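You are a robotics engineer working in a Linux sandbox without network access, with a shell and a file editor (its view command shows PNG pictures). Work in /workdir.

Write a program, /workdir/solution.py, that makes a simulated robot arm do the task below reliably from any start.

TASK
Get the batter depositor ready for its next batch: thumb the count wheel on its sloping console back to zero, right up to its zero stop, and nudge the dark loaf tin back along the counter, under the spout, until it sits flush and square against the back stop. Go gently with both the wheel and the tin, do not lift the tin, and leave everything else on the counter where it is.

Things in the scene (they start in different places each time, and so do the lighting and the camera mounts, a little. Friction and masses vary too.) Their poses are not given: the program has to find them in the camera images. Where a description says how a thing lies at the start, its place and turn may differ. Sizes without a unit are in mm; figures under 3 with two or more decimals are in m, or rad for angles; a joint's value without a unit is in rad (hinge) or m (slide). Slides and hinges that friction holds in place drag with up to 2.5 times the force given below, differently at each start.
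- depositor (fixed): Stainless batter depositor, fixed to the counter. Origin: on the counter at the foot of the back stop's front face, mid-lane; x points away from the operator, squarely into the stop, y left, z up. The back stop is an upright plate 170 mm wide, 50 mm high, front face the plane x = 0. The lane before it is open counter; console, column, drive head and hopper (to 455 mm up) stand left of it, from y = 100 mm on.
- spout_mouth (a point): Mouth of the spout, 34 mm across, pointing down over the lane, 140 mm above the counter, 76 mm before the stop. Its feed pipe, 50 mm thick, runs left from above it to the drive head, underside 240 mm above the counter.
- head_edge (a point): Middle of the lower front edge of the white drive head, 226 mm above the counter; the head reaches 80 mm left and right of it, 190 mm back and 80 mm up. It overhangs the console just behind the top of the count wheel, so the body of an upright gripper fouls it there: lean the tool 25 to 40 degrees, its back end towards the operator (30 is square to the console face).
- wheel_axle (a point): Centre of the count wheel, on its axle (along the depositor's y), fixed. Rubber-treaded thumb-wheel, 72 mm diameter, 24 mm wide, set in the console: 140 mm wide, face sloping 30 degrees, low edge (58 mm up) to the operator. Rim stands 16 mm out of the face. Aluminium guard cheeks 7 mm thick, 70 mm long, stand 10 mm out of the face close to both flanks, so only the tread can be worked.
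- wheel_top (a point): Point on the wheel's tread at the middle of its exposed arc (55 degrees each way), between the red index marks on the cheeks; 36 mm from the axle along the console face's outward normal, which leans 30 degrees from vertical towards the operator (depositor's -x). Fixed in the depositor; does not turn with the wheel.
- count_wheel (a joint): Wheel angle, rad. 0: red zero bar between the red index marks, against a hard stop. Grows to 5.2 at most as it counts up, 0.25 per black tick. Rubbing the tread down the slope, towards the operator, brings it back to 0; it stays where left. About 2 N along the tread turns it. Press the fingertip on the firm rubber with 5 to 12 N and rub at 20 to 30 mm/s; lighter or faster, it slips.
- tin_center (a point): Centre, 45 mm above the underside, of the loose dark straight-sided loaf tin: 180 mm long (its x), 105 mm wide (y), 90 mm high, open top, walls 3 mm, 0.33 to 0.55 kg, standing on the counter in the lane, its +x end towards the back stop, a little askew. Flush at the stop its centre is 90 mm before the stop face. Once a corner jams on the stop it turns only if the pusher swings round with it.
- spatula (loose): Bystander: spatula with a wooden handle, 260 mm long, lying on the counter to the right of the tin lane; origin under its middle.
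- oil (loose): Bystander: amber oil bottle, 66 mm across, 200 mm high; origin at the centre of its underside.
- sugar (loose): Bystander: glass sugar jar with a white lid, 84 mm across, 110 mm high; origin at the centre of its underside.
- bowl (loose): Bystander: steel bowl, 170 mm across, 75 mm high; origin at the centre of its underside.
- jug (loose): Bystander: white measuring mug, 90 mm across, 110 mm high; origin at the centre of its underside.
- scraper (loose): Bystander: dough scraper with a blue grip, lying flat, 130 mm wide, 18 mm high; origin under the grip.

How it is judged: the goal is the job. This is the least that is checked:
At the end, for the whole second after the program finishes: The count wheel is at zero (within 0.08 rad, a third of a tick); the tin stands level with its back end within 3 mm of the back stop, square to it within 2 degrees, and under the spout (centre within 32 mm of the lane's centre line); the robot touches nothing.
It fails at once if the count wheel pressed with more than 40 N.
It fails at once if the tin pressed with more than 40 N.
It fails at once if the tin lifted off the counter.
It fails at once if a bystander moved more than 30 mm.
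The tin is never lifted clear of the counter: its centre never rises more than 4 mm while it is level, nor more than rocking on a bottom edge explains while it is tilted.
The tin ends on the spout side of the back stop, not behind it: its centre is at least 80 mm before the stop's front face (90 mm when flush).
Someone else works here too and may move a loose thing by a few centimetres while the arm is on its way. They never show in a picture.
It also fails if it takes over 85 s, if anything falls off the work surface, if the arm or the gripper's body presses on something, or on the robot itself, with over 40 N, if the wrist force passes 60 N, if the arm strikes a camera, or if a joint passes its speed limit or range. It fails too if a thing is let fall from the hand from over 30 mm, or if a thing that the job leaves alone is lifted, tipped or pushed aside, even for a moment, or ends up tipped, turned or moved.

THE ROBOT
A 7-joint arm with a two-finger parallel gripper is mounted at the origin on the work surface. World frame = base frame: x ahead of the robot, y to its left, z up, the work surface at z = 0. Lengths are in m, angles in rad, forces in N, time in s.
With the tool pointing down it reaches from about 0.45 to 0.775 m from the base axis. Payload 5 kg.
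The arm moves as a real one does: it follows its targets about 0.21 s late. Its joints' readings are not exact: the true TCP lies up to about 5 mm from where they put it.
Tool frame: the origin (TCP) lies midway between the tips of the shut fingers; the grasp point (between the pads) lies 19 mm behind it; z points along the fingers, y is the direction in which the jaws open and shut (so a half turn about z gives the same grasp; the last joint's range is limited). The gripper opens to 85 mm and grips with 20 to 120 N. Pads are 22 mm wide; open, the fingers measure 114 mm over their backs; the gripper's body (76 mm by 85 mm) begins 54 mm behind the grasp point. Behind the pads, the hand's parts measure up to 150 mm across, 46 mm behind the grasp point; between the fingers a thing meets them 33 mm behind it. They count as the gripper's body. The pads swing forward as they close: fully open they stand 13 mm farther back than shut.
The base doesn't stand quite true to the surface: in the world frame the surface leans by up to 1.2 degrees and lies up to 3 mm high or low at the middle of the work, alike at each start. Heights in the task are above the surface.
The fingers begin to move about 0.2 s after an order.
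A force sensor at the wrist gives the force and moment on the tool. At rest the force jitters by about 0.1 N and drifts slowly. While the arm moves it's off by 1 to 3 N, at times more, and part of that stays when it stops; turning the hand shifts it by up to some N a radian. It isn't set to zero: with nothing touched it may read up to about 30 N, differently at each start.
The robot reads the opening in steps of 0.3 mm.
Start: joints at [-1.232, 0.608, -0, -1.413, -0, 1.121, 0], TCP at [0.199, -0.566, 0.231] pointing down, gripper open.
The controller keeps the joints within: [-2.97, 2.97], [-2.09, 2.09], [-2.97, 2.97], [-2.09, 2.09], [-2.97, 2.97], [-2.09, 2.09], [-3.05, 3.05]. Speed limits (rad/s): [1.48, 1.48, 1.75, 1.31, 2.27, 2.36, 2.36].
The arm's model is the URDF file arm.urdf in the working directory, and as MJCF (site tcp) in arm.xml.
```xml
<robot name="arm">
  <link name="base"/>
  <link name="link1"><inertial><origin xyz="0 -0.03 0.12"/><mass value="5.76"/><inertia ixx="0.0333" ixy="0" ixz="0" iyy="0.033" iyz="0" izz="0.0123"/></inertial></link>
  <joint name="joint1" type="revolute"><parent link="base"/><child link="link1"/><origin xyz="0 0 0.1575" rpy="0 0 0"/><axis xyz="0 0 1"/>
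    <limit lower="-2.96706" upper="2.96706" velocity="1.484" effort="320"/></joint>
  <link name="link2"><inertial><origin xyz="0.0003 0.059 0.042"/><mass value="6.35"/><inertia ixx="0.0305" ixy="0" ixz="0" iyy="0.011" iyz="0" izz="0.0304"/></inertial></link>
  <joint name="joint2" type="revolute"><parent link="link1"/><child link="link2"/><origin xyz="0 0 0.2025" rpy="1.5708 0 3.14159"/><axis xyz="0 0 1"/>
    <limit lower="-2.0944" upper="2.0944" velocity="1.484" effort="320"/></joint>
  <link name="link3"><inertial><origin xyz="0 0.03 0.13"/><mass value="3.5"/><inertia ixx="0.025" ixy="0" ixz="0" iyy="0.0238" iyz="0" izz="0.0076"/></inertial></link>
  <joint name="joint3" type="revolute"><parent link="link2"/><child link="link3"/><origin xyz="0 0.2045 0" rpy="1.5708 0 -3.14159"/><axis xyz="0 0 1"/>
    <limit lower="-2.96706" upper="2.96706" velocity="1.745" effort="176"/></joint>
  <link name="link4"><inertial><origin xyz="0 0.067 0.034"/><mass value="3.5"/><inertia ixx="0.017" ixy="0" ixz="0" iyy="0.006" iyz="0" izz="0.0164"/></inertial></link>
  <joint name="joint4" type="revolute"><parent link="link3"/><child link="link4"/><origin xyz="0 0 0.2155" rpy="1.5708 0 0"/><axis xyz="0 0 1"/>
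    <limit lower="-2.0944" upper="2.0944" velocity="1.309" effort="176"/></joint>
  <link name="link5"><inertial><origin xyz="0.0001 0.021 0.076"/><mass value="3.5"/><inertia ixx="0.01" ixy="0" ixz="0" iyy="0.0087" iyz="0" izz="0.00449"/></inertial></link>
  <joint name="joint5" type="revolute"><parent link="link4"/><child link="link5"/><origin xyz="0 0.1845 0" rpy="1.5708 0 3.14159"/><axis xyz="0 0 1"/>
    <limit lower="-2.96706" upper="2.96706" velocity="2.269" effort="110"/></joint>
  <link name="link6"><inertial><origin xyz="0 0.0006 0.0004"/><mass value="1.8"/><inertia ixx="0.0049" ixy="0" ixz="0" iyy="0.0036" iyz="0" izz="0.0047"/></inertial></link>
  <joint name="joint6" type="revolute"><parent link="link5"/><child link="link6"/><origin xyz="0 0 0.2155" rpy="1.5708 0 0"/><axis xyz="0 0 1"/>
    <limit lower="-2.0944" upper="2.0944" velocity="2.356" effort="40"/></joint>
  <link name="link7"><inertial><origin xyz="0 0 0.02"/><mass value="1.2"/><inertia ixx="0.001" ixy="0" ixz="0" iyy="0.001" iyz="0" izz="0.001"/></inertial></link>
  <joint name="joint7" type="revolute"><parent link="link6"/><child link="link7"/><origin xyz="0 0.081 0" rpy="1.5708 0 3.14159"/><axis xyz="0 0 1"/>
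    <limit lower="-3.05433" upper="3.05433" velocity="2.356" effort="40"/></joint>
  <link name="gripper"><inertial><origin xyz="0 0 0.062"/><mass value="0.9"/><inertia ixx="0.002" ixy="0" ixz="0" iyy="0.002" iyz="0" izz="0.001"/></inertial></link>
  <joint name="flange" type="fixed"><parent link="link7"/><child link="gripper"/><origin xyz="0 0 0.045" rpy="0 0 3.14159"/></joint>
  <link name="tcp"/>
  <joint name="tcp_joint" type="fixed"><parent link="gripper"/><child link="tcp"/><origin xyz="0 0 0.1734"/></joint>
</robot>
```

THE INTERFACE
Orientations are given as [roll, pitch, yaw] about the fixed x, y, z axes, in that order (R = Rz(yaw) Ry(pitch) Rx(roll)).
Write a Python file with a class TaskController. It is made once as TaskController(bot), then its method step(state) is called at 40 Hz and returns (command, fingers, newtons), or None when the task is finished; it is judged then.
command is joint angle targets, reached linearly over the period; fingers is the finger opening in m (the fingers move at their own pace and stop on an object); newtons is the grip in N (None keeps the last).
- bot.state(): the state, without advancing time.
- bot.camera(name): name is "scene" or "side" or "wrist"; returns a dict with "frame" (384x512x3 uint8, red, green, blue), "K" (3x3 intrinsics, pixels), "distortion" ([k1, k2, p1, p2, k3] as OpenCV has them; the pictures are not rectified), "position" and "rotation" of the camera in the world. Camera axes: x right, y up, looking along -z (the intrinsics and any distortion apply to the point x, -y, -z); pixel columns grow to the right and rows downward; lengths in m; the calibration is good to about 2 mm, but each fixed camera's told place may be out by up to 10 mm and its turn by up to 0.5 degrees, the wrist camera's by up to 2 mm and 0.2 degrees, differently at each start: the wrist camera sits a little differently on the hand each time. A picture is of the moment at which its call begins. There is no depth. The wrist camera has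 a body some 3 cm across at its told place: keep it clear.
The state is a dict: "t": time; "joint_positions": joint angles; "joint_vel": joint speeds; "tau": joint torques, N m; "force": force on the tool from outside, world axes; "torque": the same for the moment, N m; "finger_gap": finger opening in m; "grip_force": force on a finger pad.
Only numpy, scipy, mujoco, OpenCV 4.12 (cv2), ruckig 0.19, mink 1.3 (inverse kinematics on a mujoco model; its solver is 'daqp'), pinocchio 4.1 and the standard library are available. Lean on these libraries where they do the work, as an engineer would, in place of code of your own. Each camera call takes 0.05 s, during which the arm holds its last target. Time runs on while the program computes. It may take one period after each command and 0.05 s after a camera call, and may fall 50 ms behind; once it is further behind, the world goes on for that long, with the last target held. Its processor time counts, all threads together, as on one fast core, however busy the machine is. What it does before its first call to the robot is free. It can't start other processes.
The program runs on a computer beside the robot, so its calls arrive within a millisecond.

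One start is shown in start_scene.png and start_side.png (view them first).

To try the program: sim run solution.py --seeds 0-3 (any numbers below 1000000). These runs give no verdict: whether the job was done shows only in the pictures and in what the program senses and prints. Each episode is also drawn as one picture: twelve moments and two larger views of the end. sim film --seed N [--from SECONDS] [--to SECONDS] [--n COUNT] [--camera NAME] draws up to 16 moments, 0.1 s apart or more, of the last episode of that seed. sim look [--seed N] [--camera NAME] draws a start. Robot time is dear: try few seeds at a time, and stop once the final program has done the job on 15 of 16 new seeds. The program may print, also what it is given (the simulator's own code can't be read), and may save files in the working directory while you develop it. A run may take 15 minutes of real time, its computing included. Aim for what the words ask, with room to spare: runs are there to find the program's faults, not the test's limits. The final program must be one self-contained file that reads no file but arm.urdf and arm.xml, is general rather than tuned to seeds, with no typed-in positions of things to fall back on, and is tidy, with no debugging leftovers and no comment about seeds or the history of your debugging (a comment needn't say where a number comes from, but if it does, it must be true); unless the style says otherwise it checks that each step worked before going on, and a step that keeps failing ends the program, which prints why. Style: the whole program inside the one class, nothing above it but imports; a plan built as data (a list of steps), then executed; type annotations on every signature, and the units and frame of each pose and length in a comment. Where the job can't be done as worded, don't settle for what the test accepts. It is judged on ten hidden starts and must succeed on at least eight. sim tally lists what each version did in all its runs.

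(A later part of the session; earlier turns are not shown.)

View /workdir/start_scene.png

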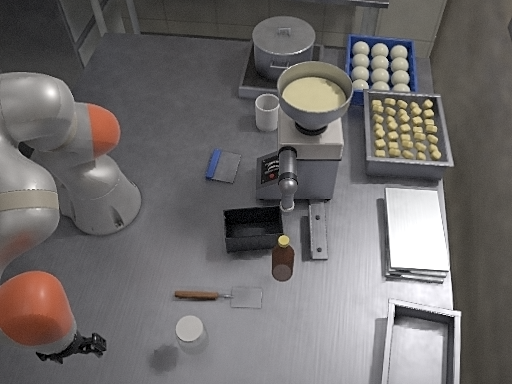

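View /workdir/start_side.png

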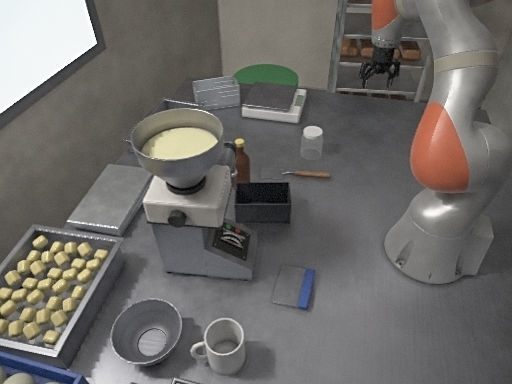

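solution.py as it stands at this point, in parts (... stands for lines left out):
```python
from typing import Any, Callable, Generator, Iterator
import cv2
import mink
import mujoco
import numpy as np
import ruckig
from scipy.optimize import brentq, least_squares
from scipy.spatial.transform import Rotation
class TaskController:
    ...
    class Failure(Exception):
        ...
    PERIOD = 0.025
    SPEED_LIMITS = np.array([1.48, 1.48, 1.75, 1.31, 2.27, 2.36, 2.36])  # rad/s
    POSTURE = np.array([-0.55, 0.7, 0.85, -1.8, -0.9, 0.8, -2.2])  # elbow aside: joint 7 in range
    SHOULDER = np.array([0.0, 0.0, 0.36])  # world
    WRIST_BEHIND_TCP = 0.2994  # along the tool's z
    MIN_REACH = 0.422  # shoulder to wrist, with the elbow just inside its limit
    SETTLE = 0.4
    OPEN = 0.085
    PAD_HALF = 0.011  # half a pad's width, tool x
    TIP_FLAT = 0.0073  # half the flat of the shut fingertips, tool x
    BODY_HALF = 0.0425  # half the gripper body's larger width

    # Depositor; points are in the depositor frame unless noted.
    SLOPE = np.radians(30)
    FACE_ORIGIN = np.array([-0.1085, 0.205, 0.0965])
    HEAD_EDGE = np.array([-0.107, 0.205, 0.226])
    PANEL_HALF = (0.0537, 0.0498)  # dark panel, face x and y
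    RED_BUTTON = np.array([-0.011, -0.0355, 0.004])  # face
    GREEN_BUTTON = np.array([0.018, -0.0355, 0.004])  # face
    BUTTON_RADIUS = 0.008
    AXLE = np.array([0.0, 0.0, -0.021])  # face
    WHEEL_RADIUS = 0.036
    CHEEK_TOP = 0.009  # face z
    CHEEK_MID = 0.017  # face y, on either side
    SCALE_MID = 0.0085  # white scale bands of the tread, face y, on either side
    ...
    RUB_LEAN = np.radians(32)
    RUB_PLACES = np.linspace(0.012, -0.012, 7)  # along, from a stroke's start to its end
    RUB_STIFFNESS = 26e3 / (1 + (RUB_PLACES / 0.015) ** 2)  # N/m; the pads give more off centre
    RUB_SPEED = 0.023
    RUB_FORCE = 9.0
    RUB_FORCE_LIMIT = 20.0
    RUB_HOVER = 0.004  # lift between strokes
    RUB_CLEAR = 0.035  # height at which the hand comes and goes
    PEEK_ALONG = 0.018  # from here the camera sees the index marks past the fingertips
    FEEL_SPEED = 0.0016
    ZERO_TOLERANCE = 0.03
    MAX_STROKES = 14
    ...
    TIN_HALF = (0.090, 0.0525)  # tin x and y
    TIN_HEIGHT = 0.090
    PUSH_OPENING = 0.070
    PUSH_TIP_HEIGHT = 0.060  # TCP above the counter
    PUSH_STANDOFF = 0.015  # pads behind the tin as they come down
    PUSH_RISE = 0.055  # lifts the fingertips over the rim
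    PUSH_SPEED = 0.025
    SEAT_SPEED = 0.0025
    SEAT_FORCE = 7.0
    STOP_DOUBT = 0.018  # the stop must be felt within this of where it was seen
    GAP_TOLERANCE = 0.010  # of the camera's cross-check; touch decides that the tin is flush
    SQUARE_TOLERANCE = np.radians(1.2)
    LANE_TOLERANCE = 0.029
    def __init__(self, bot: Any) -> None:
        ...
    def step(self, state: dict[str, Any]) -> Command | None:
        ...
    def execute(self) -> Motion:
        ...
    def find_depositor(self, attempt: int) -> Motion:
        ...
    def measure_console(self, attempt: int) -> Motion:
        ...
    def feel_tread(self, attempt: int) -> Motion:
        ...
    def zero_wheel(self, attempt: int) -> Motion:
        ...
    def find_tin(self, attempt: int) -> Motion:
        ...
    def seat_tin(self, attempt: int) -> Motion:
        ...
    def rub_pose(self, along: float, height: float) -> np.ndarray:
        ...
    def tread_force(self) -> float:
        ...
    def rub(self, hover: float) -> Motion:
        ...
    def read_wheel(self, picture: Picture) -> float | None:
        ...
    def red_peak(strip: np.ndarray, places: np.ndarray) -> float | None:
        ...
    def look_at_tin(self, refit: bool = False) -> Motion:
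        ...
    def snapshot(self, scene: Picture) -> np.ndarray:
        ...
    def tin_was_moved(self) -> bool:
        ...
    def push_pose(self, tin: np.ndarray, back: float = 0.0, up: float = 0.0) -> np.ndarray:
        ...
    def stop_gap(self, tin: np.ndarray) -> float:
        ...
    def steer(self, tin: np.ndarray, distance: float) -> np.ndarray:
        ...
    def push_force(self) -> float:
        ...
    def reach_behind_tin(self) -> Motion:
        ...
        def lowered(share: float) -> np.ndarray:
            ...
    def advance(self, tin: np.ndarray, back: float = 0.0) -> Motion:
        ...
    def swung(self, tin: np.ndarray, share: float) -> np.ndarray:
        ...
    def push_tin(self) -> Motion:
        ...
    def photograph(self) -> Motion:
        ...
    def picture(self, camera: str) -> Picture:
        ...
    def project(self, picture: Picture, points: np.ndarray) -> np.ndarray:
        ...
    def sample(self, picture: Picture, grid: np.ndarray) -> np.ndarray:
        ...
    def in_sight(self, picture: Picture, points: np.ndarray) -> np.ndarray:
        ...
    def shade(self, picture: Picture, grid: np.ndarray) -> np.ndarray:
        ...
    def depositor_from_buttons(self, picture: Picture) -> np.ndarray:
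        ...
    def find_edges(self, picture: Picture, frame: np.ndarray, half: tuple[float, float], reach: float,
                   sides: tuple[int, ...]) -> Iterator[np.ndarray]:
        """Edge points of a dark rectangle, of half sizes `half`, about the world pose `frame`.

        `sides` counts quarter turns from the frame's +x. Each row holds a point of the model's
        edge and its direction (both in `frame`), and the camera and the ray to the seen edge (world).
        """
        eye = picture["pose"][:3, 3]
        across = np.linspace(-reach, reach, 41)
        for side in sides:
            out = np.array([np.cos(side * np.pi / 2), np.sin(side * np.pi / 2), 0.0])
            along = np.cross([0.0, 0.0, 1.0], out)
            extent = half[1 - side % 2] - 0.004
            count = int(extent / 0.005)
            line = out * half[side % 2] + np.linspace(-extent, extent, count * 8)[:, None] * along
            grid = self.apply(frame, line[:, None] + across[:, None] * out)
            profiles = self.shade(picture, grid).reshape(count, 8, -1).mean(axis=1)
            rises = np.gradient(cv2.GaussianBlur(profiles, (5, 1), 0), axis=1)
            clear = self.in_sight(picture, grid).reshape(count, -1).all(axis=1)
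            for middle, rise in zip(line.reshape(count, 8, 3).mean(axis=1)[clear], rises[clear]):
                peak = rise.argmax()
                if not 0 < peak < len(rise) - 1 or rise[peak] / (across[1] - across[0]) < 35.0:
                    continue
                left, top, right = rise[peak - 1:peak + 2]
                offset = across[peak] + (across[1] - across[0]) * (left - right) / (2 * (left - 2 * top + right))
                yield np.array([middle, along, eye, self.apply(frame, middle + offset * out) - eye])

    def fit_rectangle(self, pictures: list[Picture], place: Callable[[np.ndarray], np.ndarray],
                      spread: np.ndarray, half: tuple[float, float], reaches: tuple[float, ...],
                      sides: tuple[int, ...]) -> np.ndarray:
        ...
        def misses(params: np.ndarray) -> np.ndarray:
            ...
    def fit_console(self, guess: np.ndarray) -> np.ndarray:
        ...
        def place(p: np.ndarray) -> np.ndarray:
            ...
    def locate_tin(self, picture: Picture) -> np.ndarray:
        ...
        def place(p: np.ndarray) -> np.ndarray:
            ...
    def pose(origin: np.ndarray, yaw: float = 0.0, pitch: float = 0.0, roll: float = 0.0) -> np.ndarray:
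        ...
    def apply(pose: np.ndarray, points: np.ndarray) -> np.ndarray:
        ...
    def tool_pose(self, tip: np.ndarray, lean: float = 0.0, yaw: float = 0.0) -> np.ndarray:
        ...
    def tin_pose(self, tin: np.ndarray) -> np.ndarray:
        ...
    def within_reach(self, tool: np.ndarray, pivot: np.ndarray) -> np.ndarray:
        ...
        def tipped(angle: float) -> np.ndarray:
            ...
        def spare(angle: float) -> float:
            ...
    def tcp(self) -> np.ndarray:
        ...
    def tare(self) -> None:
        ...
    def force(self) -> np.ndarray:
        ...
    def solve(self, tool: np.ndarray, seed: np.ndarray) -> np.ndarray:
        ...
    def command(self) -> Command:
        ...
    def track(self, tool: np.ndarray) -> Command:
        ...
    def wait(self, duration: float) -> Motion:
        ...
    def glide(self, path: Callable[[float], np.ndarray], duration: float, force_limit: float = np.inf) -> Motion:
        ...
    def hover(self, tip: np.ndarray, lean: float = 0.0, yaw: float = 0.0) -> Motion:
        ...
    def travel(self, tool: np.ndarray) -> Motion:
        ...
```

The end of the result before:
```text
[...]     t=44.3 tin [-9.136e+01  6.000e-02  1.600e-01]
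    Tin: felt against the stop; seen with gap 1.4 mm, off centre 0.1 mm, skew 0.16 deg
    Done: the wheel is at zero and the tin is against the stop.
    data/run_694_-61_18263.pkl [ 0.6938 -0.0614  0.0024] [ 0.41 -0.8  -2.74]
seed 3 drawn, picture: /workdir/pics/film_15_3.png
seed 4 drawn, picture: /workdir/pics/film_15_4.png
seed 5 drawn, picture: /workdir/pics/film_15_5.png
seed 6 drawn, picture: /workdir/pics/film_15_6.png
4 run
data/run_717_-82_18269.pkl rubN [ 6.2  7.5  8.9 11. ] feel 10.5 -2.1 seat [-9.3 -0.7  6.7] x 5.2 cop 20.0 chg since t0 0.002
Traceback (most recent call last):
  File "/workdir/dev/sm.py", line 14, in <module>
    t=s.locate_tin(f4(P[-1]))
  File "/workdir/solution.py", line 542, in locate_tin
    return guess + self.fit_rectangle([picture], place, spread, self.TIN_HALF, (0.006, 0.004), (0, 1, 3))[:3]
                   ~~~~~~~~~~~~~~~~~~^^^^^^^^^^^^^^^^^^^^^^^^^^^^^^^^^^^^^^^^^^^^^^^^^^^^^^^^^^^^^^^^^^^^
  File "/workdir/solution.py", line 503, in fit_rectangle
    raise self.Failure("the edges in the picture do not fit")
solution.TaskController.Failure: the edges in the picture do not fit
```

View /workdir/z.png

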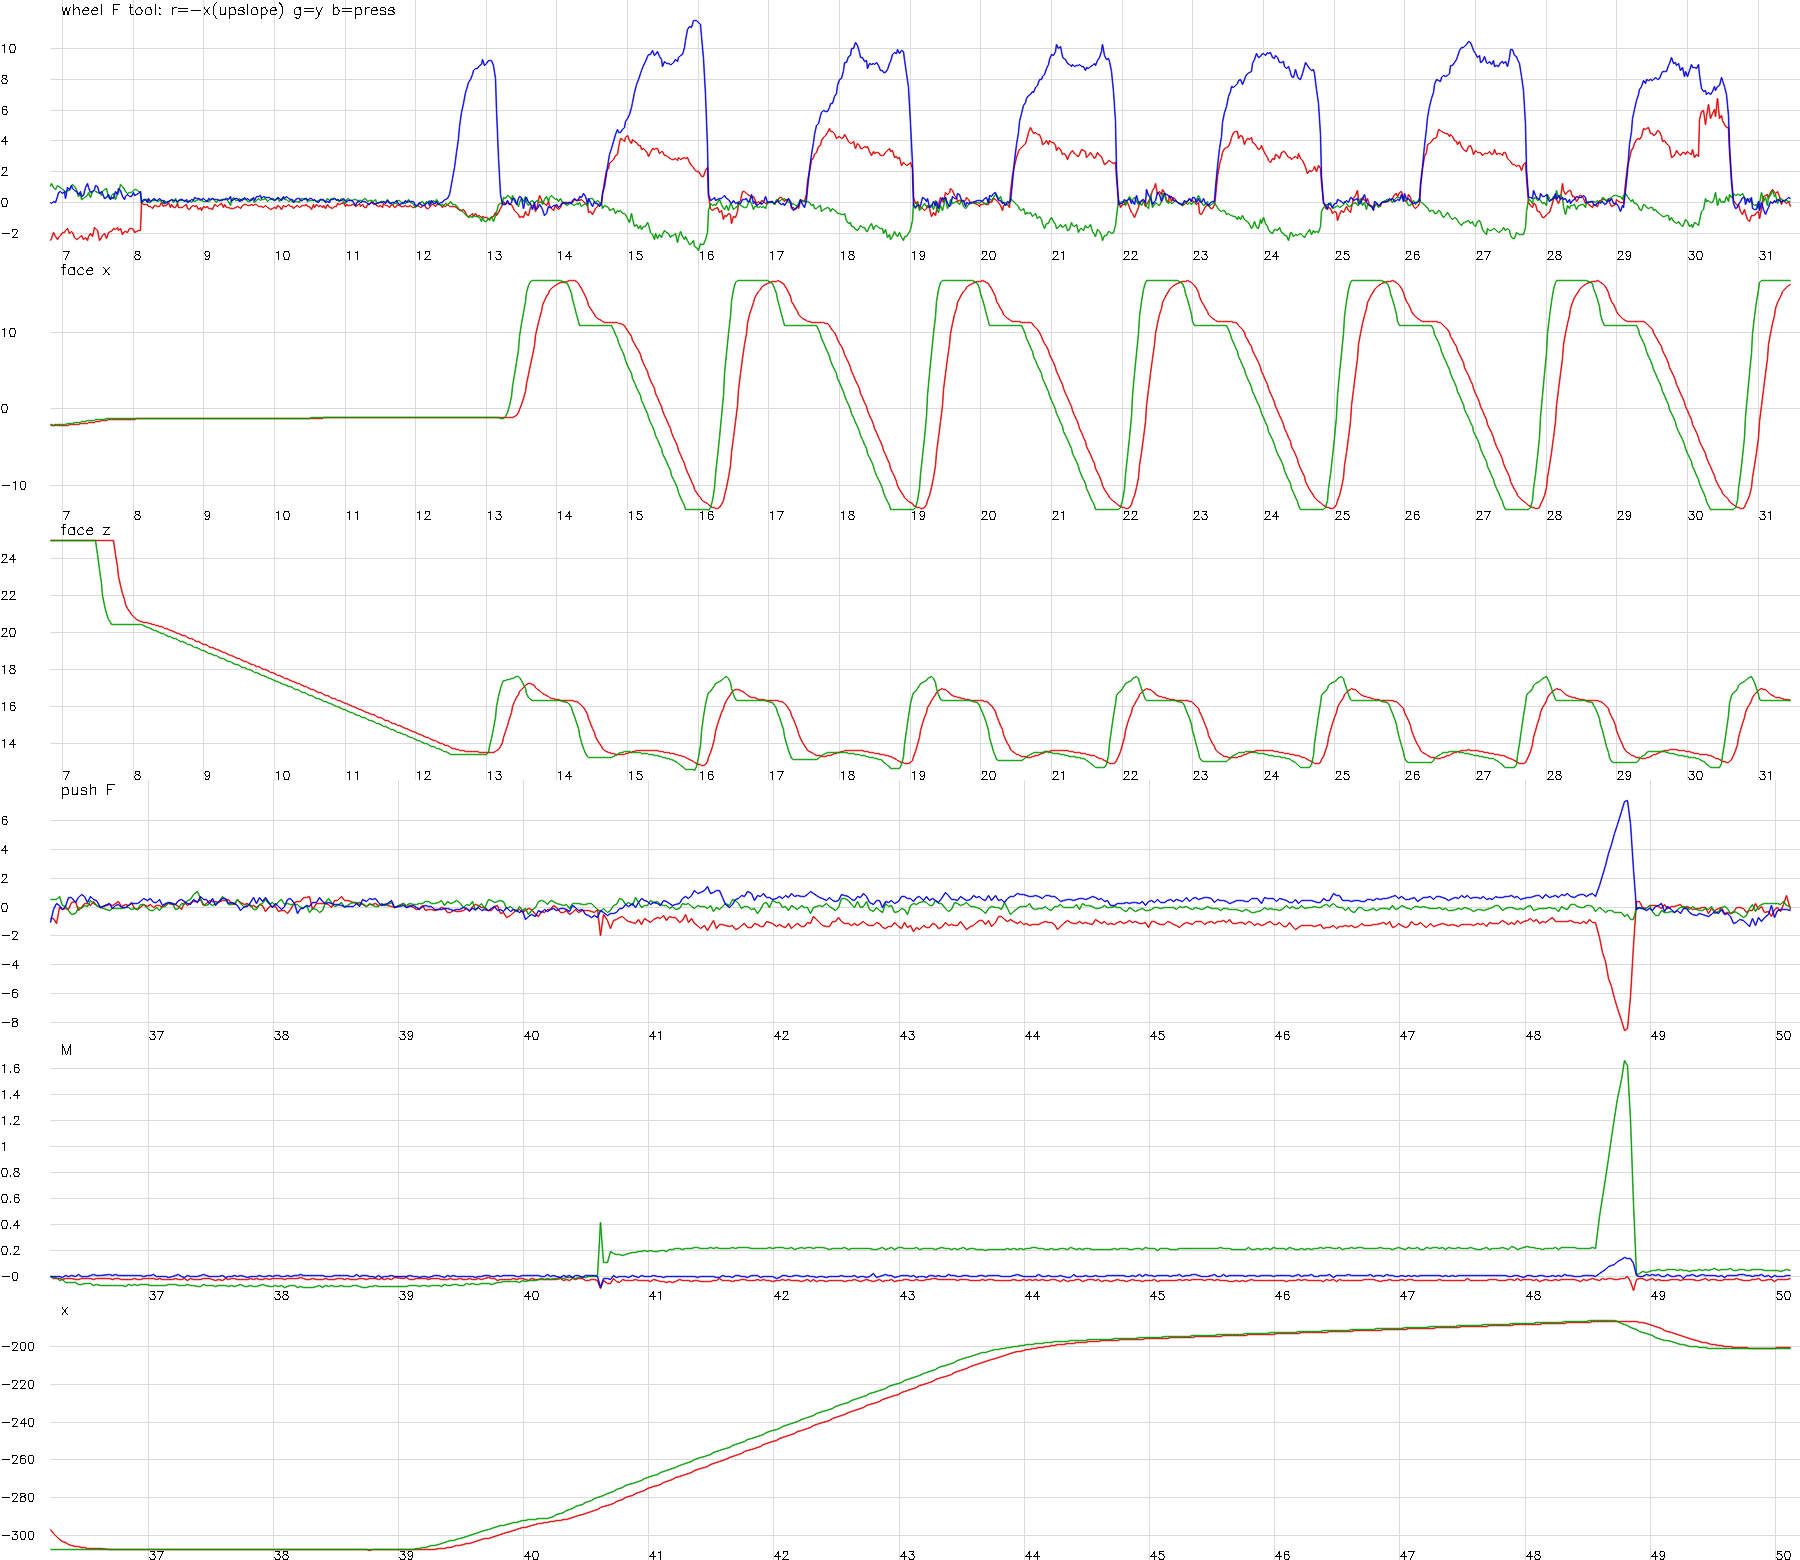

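```bash
cd /workdir; cat > dev/ed.py <<'E'
from dev.an import *
f4=lambda p:dict(p,image=p['image'].astype('f4'))
rows=[]
for f in sys.argv[1:]:
    r,s=load(f);L=r['L'];row=[]
    P=[q for q in r['P'] if q['t']>[l['t'] for l in L if 'zero_wheel' in l['ph']][-1]]
    for p in (P[0],P[-1]):
        E=[];fe=s.find_edges;FR=[]
        def spy(pic,frame,*a):
            e=list(type(s).find_edges(s,pic,frame,*a));E.append(e);FR.append(frame);return e
        s.find_edges=spy
        try: print(f,(s.locate_tin(f4(p))*[1e3,1e3,57.3]).round(2),len(E[-1]),show(np.linalg.inv(s.depositor)@FR[-1]))
        except Exception as e: print(f,e,show(np.linalg.inv(s.depositor)@FR[0]))
        X,Y=np.meshgrid(np.arange(-.12,.12,.00025),np.arange(.07,-.07,-.00025));im=s.sample(f4(p),s.apply(FR[-1],np.stack([X,Y,X*0],-1)));im=(255*(im/255)**.5).astype('u1')
        cv2.rectangle(im,(120,70),(840,490),(0,90,255))
        for e in E[-1]:
            q=s.apply(np.linalg.inv(FR[-1]),e[2]+e[3]);cv2.circle(im,(int((q[0]+.12)*4000),int((.07-q[1])*4000)),2,(255,0,0),-1)
        row.append(im)
    rows.append(cv2.hconcat(row))
cv2.imwrite('z.png',cv2.vconcat(rows)[...,::-1])
E
python -m dev.ed data/run_717* data/run_703* data/run_698*; python -c "
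from dev.an import *
r,s=load(glob.glob('data/run_727*')[0]);cv2.imwrite('z1.png',cv2.resize(cv2.hconcat([p['image'] for p in r['P'][:2]]),None,fx=2,fy=2)[...,::-1])"
```

View /workdir/z.png

View /workdir/z1.png

```text
data/run_717_-82_18269.pkl [-199.7    -0.3    -7.48] 43 [-197.36   -1.33   86.01    0.      0.     -7.35]
data/run_717_-82_18269.pkl the edges in the picture do not fit [-86.  -4.  90.   0.   0.   0.]
data/run_703_13_18267.pkl [-188.97   -2.39   -0.28] 43 [-189.02   -2.37   91.97    0.      0.     -0.25]
data/run_703_13_18267.pkl [-93.05  -1.12   0.18] 39 [-89.89  -1.09  91.     0.     0.     0.19]
data/run_698_42_18186.pkl [-188.51   -1.11   -1.71] 43 [-188.62   -1.12   90.51    0.      0.     -1.76]
data/run_698_42_18186.pkl [-91.73  -0.9    0.19] 39 [-89.76  -0.98  89.51   0.     0.     0.21]
```

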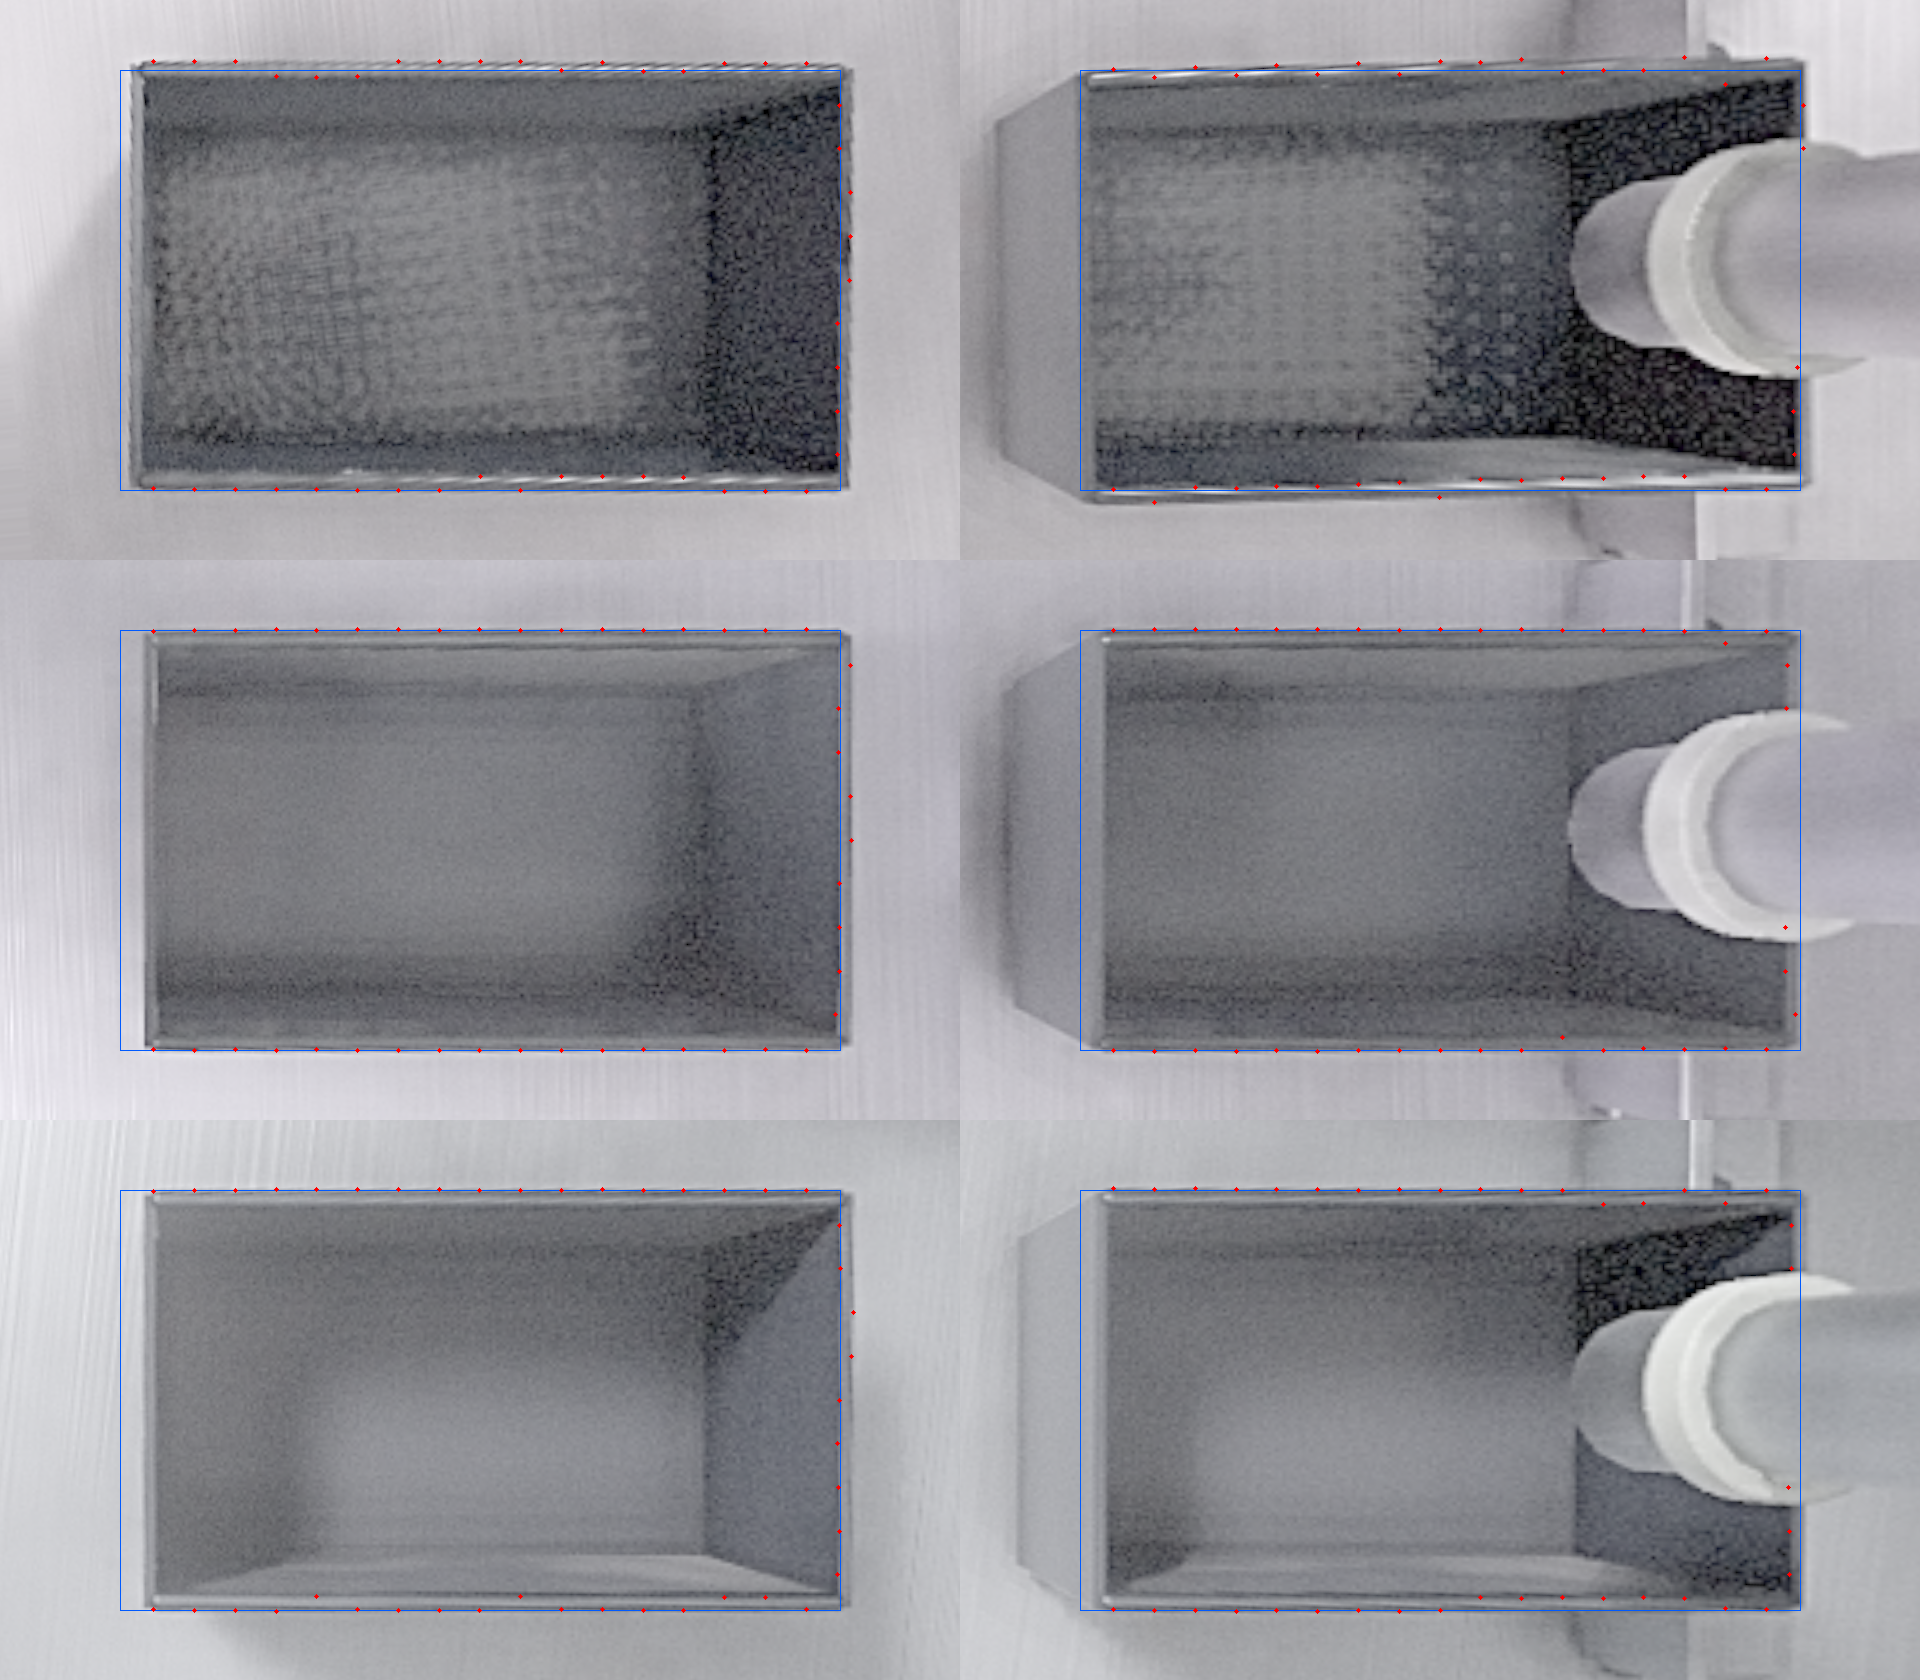

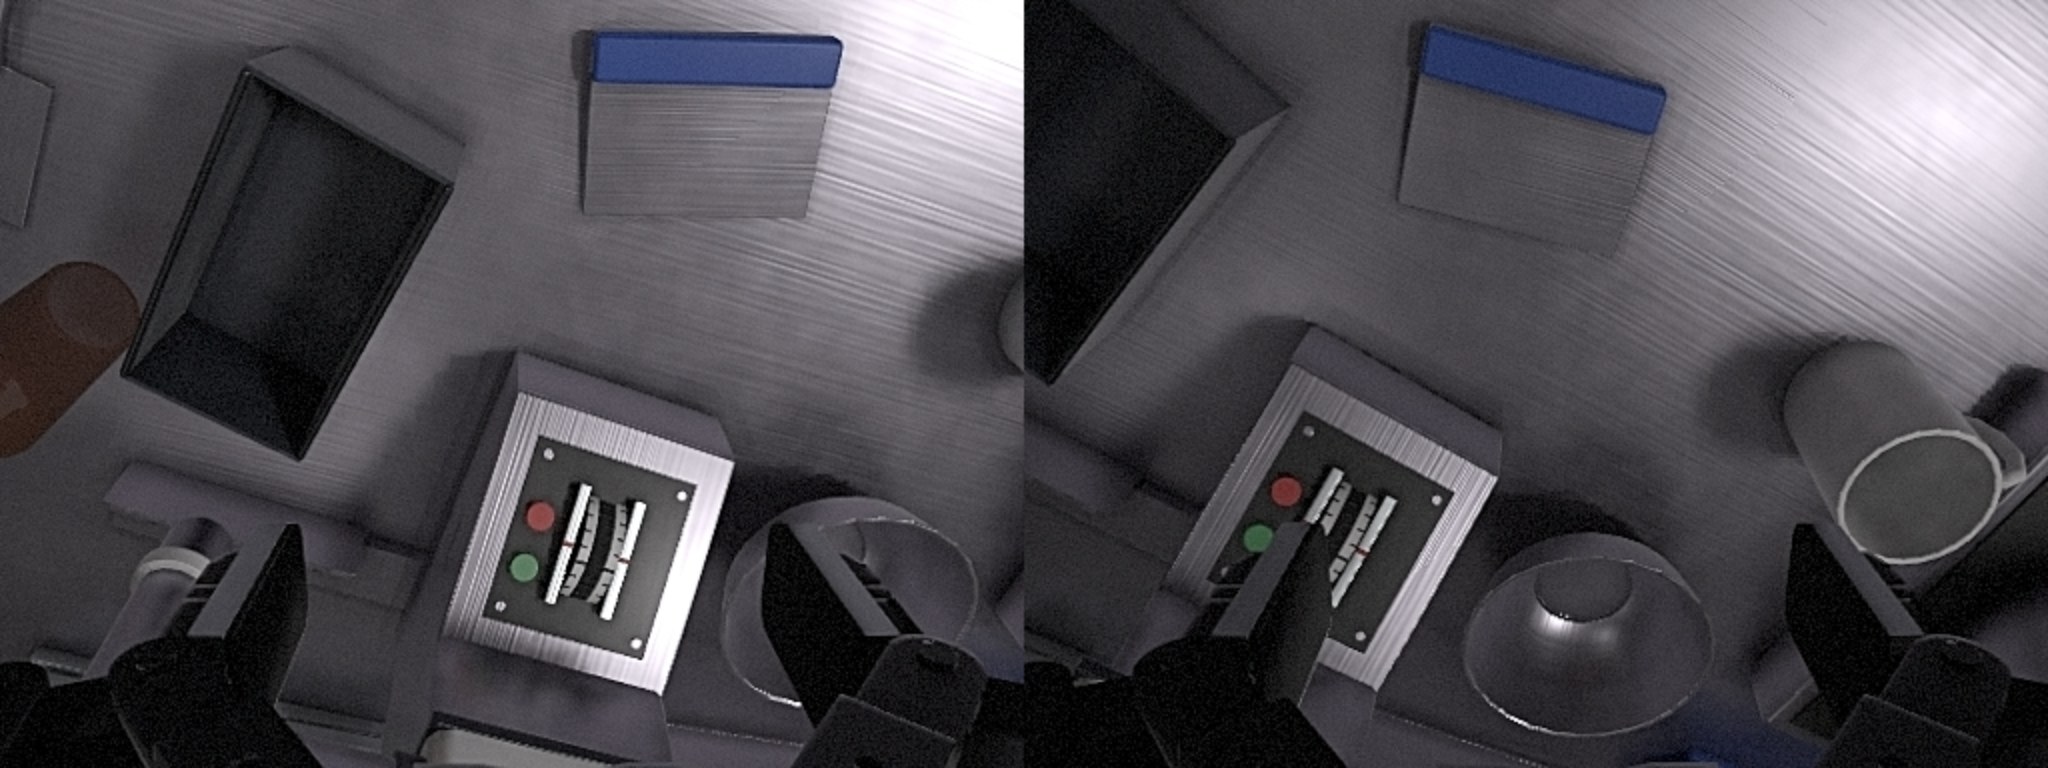

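```bash
cd /workdir; python - <<'E'
s=open('solution.py').read()
old=s[s.index("            profiles = self.shade(picture, grid).reshape"):s.index("                left, top, right")]
new='''            profiles = self.sample(picture, grid).reshape(count, 8, -1, 3).mean(axis=(1, 3))
            profiles = np.minimum.accumulate(profiles[:, ::-1], axis=1)[:, ::-1]  # drops glints on the rim
            rises = np.gradient(cv2.GaussianBlur(profiles, (7, 1), 0), across, axis=1)
            clear = self.in_sight(picture, grid).reshape(count, -1).all(axis=1)
            middles = line.reshape(count, 8, 3).mean(axis=1)
            for middle, profile, rise in zip(middles[clear], profiles[clear], rises[clear]):
                peak = rise.argmax()
                if not 0 < peak < len(rise) - 1 or profile[-1] < 1.15 * profile[0] + 3.0:
                    continue
'''
s=s.replace(old,new).replace("(0.0537, 0.0498)","(0.0539, 0.0500)")
open('solution.py','w').write(s)
E
python -m dev.ed data/run_717* data/run_727* data/run_740_-90_17857.pkl; python -m dev.ed data/run_703* data/run_698* data/run_694*;python -m dev.ed data/run_717* data/run_727* data/run_740_-90_17857.pkl >/dev/null
cat > dev/bt.py <<'E'
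from dev.an import *
f4=lambda p:dict(p,image=p['image'].astype('f4'))
for f in sorted(glob.glob('data/run*')):
    r,s=load(f);p=f4(r['P'][0]);im=cv2.blur(p['image'],(3,3))
    u=[s.project(p,s.apply(r['D']@s.face,b)) for b in (s.RED_BUTTON,s.GREEN_BUTTON)]
    print(f,[im[int(v[1]+.5),int(v[0]+.5)].round() for v in u],end=' ')
    try: print(show(np.linalg.inv(r['D']@s.face)@s.depositor_from_buttons(p)@s.face),end=' ');s.console_views=[p];print(show(np.linalg.inv(r['D']@s.face)@s.fit_console(s.depositor_from_buttons(p))@s.face))
    except Exception as e: print(e)
E
python -m dev.bt
```

View /workdir/z.png

```text
data/run_717_-82_18269.pkl [-197.96   -0.6    -7.57] 43 [-197.9    -0.61   92.83    0.      0.     -7.55]
data/run_717_-82_18269.pkl [-90.3   -1.53   0.07] 39 [-89.88  -1.51  91.79   0.     0.     0.07]
data/run_727_15_18264.pkl [-200.44   -2.05  -10.02] 43 [-200.39   -2.04   93.57    0.      0.     -9.99]
data/run_727_15_18264.pkl [-90.4   -4.29  -0.05] 38 [-90.29  -4.29  91.4   -0.     0.    -0.06]
data/run_740_-90_17857.pkl too few edges in the picture [-158.  -30.   90.    0.    0.   16.]
data/run_740_-90_17857.pkl [-85.94  -4.06   0.02] 36 [-82.07  -4.12  86.96   0.     0.     0.04]
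data/run_703_13_18267.pkl [-186.41   -2.41   -0.22] 43 [-186.3    -2.41   92.31    0.      0.     -0.21]
data/run_703_13_18267.pkl [-90.5   -1.11   0.19] 38 [-90.38  -1.11  91.49   0.     0.     0.18]
data/run_698_42_18186.pkl [-186.39   -1.23   -1.79] 43 [-186.36   -1.23   90.97    0.      0.     -1.8 ]
data/run_698_42_18186.pkl [-91.15  -1.02   0.16] 38 [-90.02  -1.    90.49  -0.     0.     0.18]
data/run_694_-61_18263.pkl [-148.05    3.94   -3.61] 42 [-147.58    3.92   92.44    0.      0.     -3.59]
data/run_694_-61_18263.pkl [-89.49  -0.     0.17] 38 [-89.1    0.01  91.72   0.     0.     0.15]
data/run_694_-61_18263.pkl [array([184.,  95.,  95.], dtype=float32), array([ 96., 148., 106.], dtype=float32)] [ 0.48 -0.32 -3.01 -0.59  0.8  -0.19] [-0.65  0.34 -1.83  0.15  0.86  0.09]
data/run_698_42_18186.pkl [array([224., 140., 142.], dtype=float32), array([127., 175., 137.], dtype=float32)] [ 0.31 -0.22 -3.63  0.12  0.74  0.35] [-0.4   0.79 -3.    0.36  0.62  0.06]
data/run_703_13_18267.pkl [array([227., 119., 123.], dtype=float32), array([118., 178., 132.], dtype=float32)] [ 0.04 -0.05 -0.96 -0.18  1.07  0.53] [-0.68  0.42 -1.78  0.29  1.1   0.16]
data/run_717_-82_18269.pkl [array([64., 23., 23.], dtype=float32), array([32., 56., 36.], dtype=float32)] [ 0.71 -0.69 -2.17 -0.73  0.93 -0.63] [-0.97  0.03 -1.05 -0.22  0.92  0.09]
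data/run_727_15_18264.pkl [array([140.,  72.,  72.], dtype=float32), array([ 92., 124.,  97.], dtype=float32)] the console's buttons are not in sight
data/run_740_-90_17857.pkl [array([113.,  50.,  51.], dtype=float32), array([40., 70., 46.], dtype=float32)] [-0.46 -0.3  -1.91  0.32  1.13 -0.36] [-2.01  0.16 -1.25  0.88  1.14  0.25]
data/run_740_-90_17937.pkl [array([113.,  50.,  51.], dtype=float32), array([40., 70., 46.], dtype=float32)] [-0.46 -0.3  -1.91  0.32  1.13 -0.36] [-2.01  0.16 -1.25  0.88  1.14  0.25]
```

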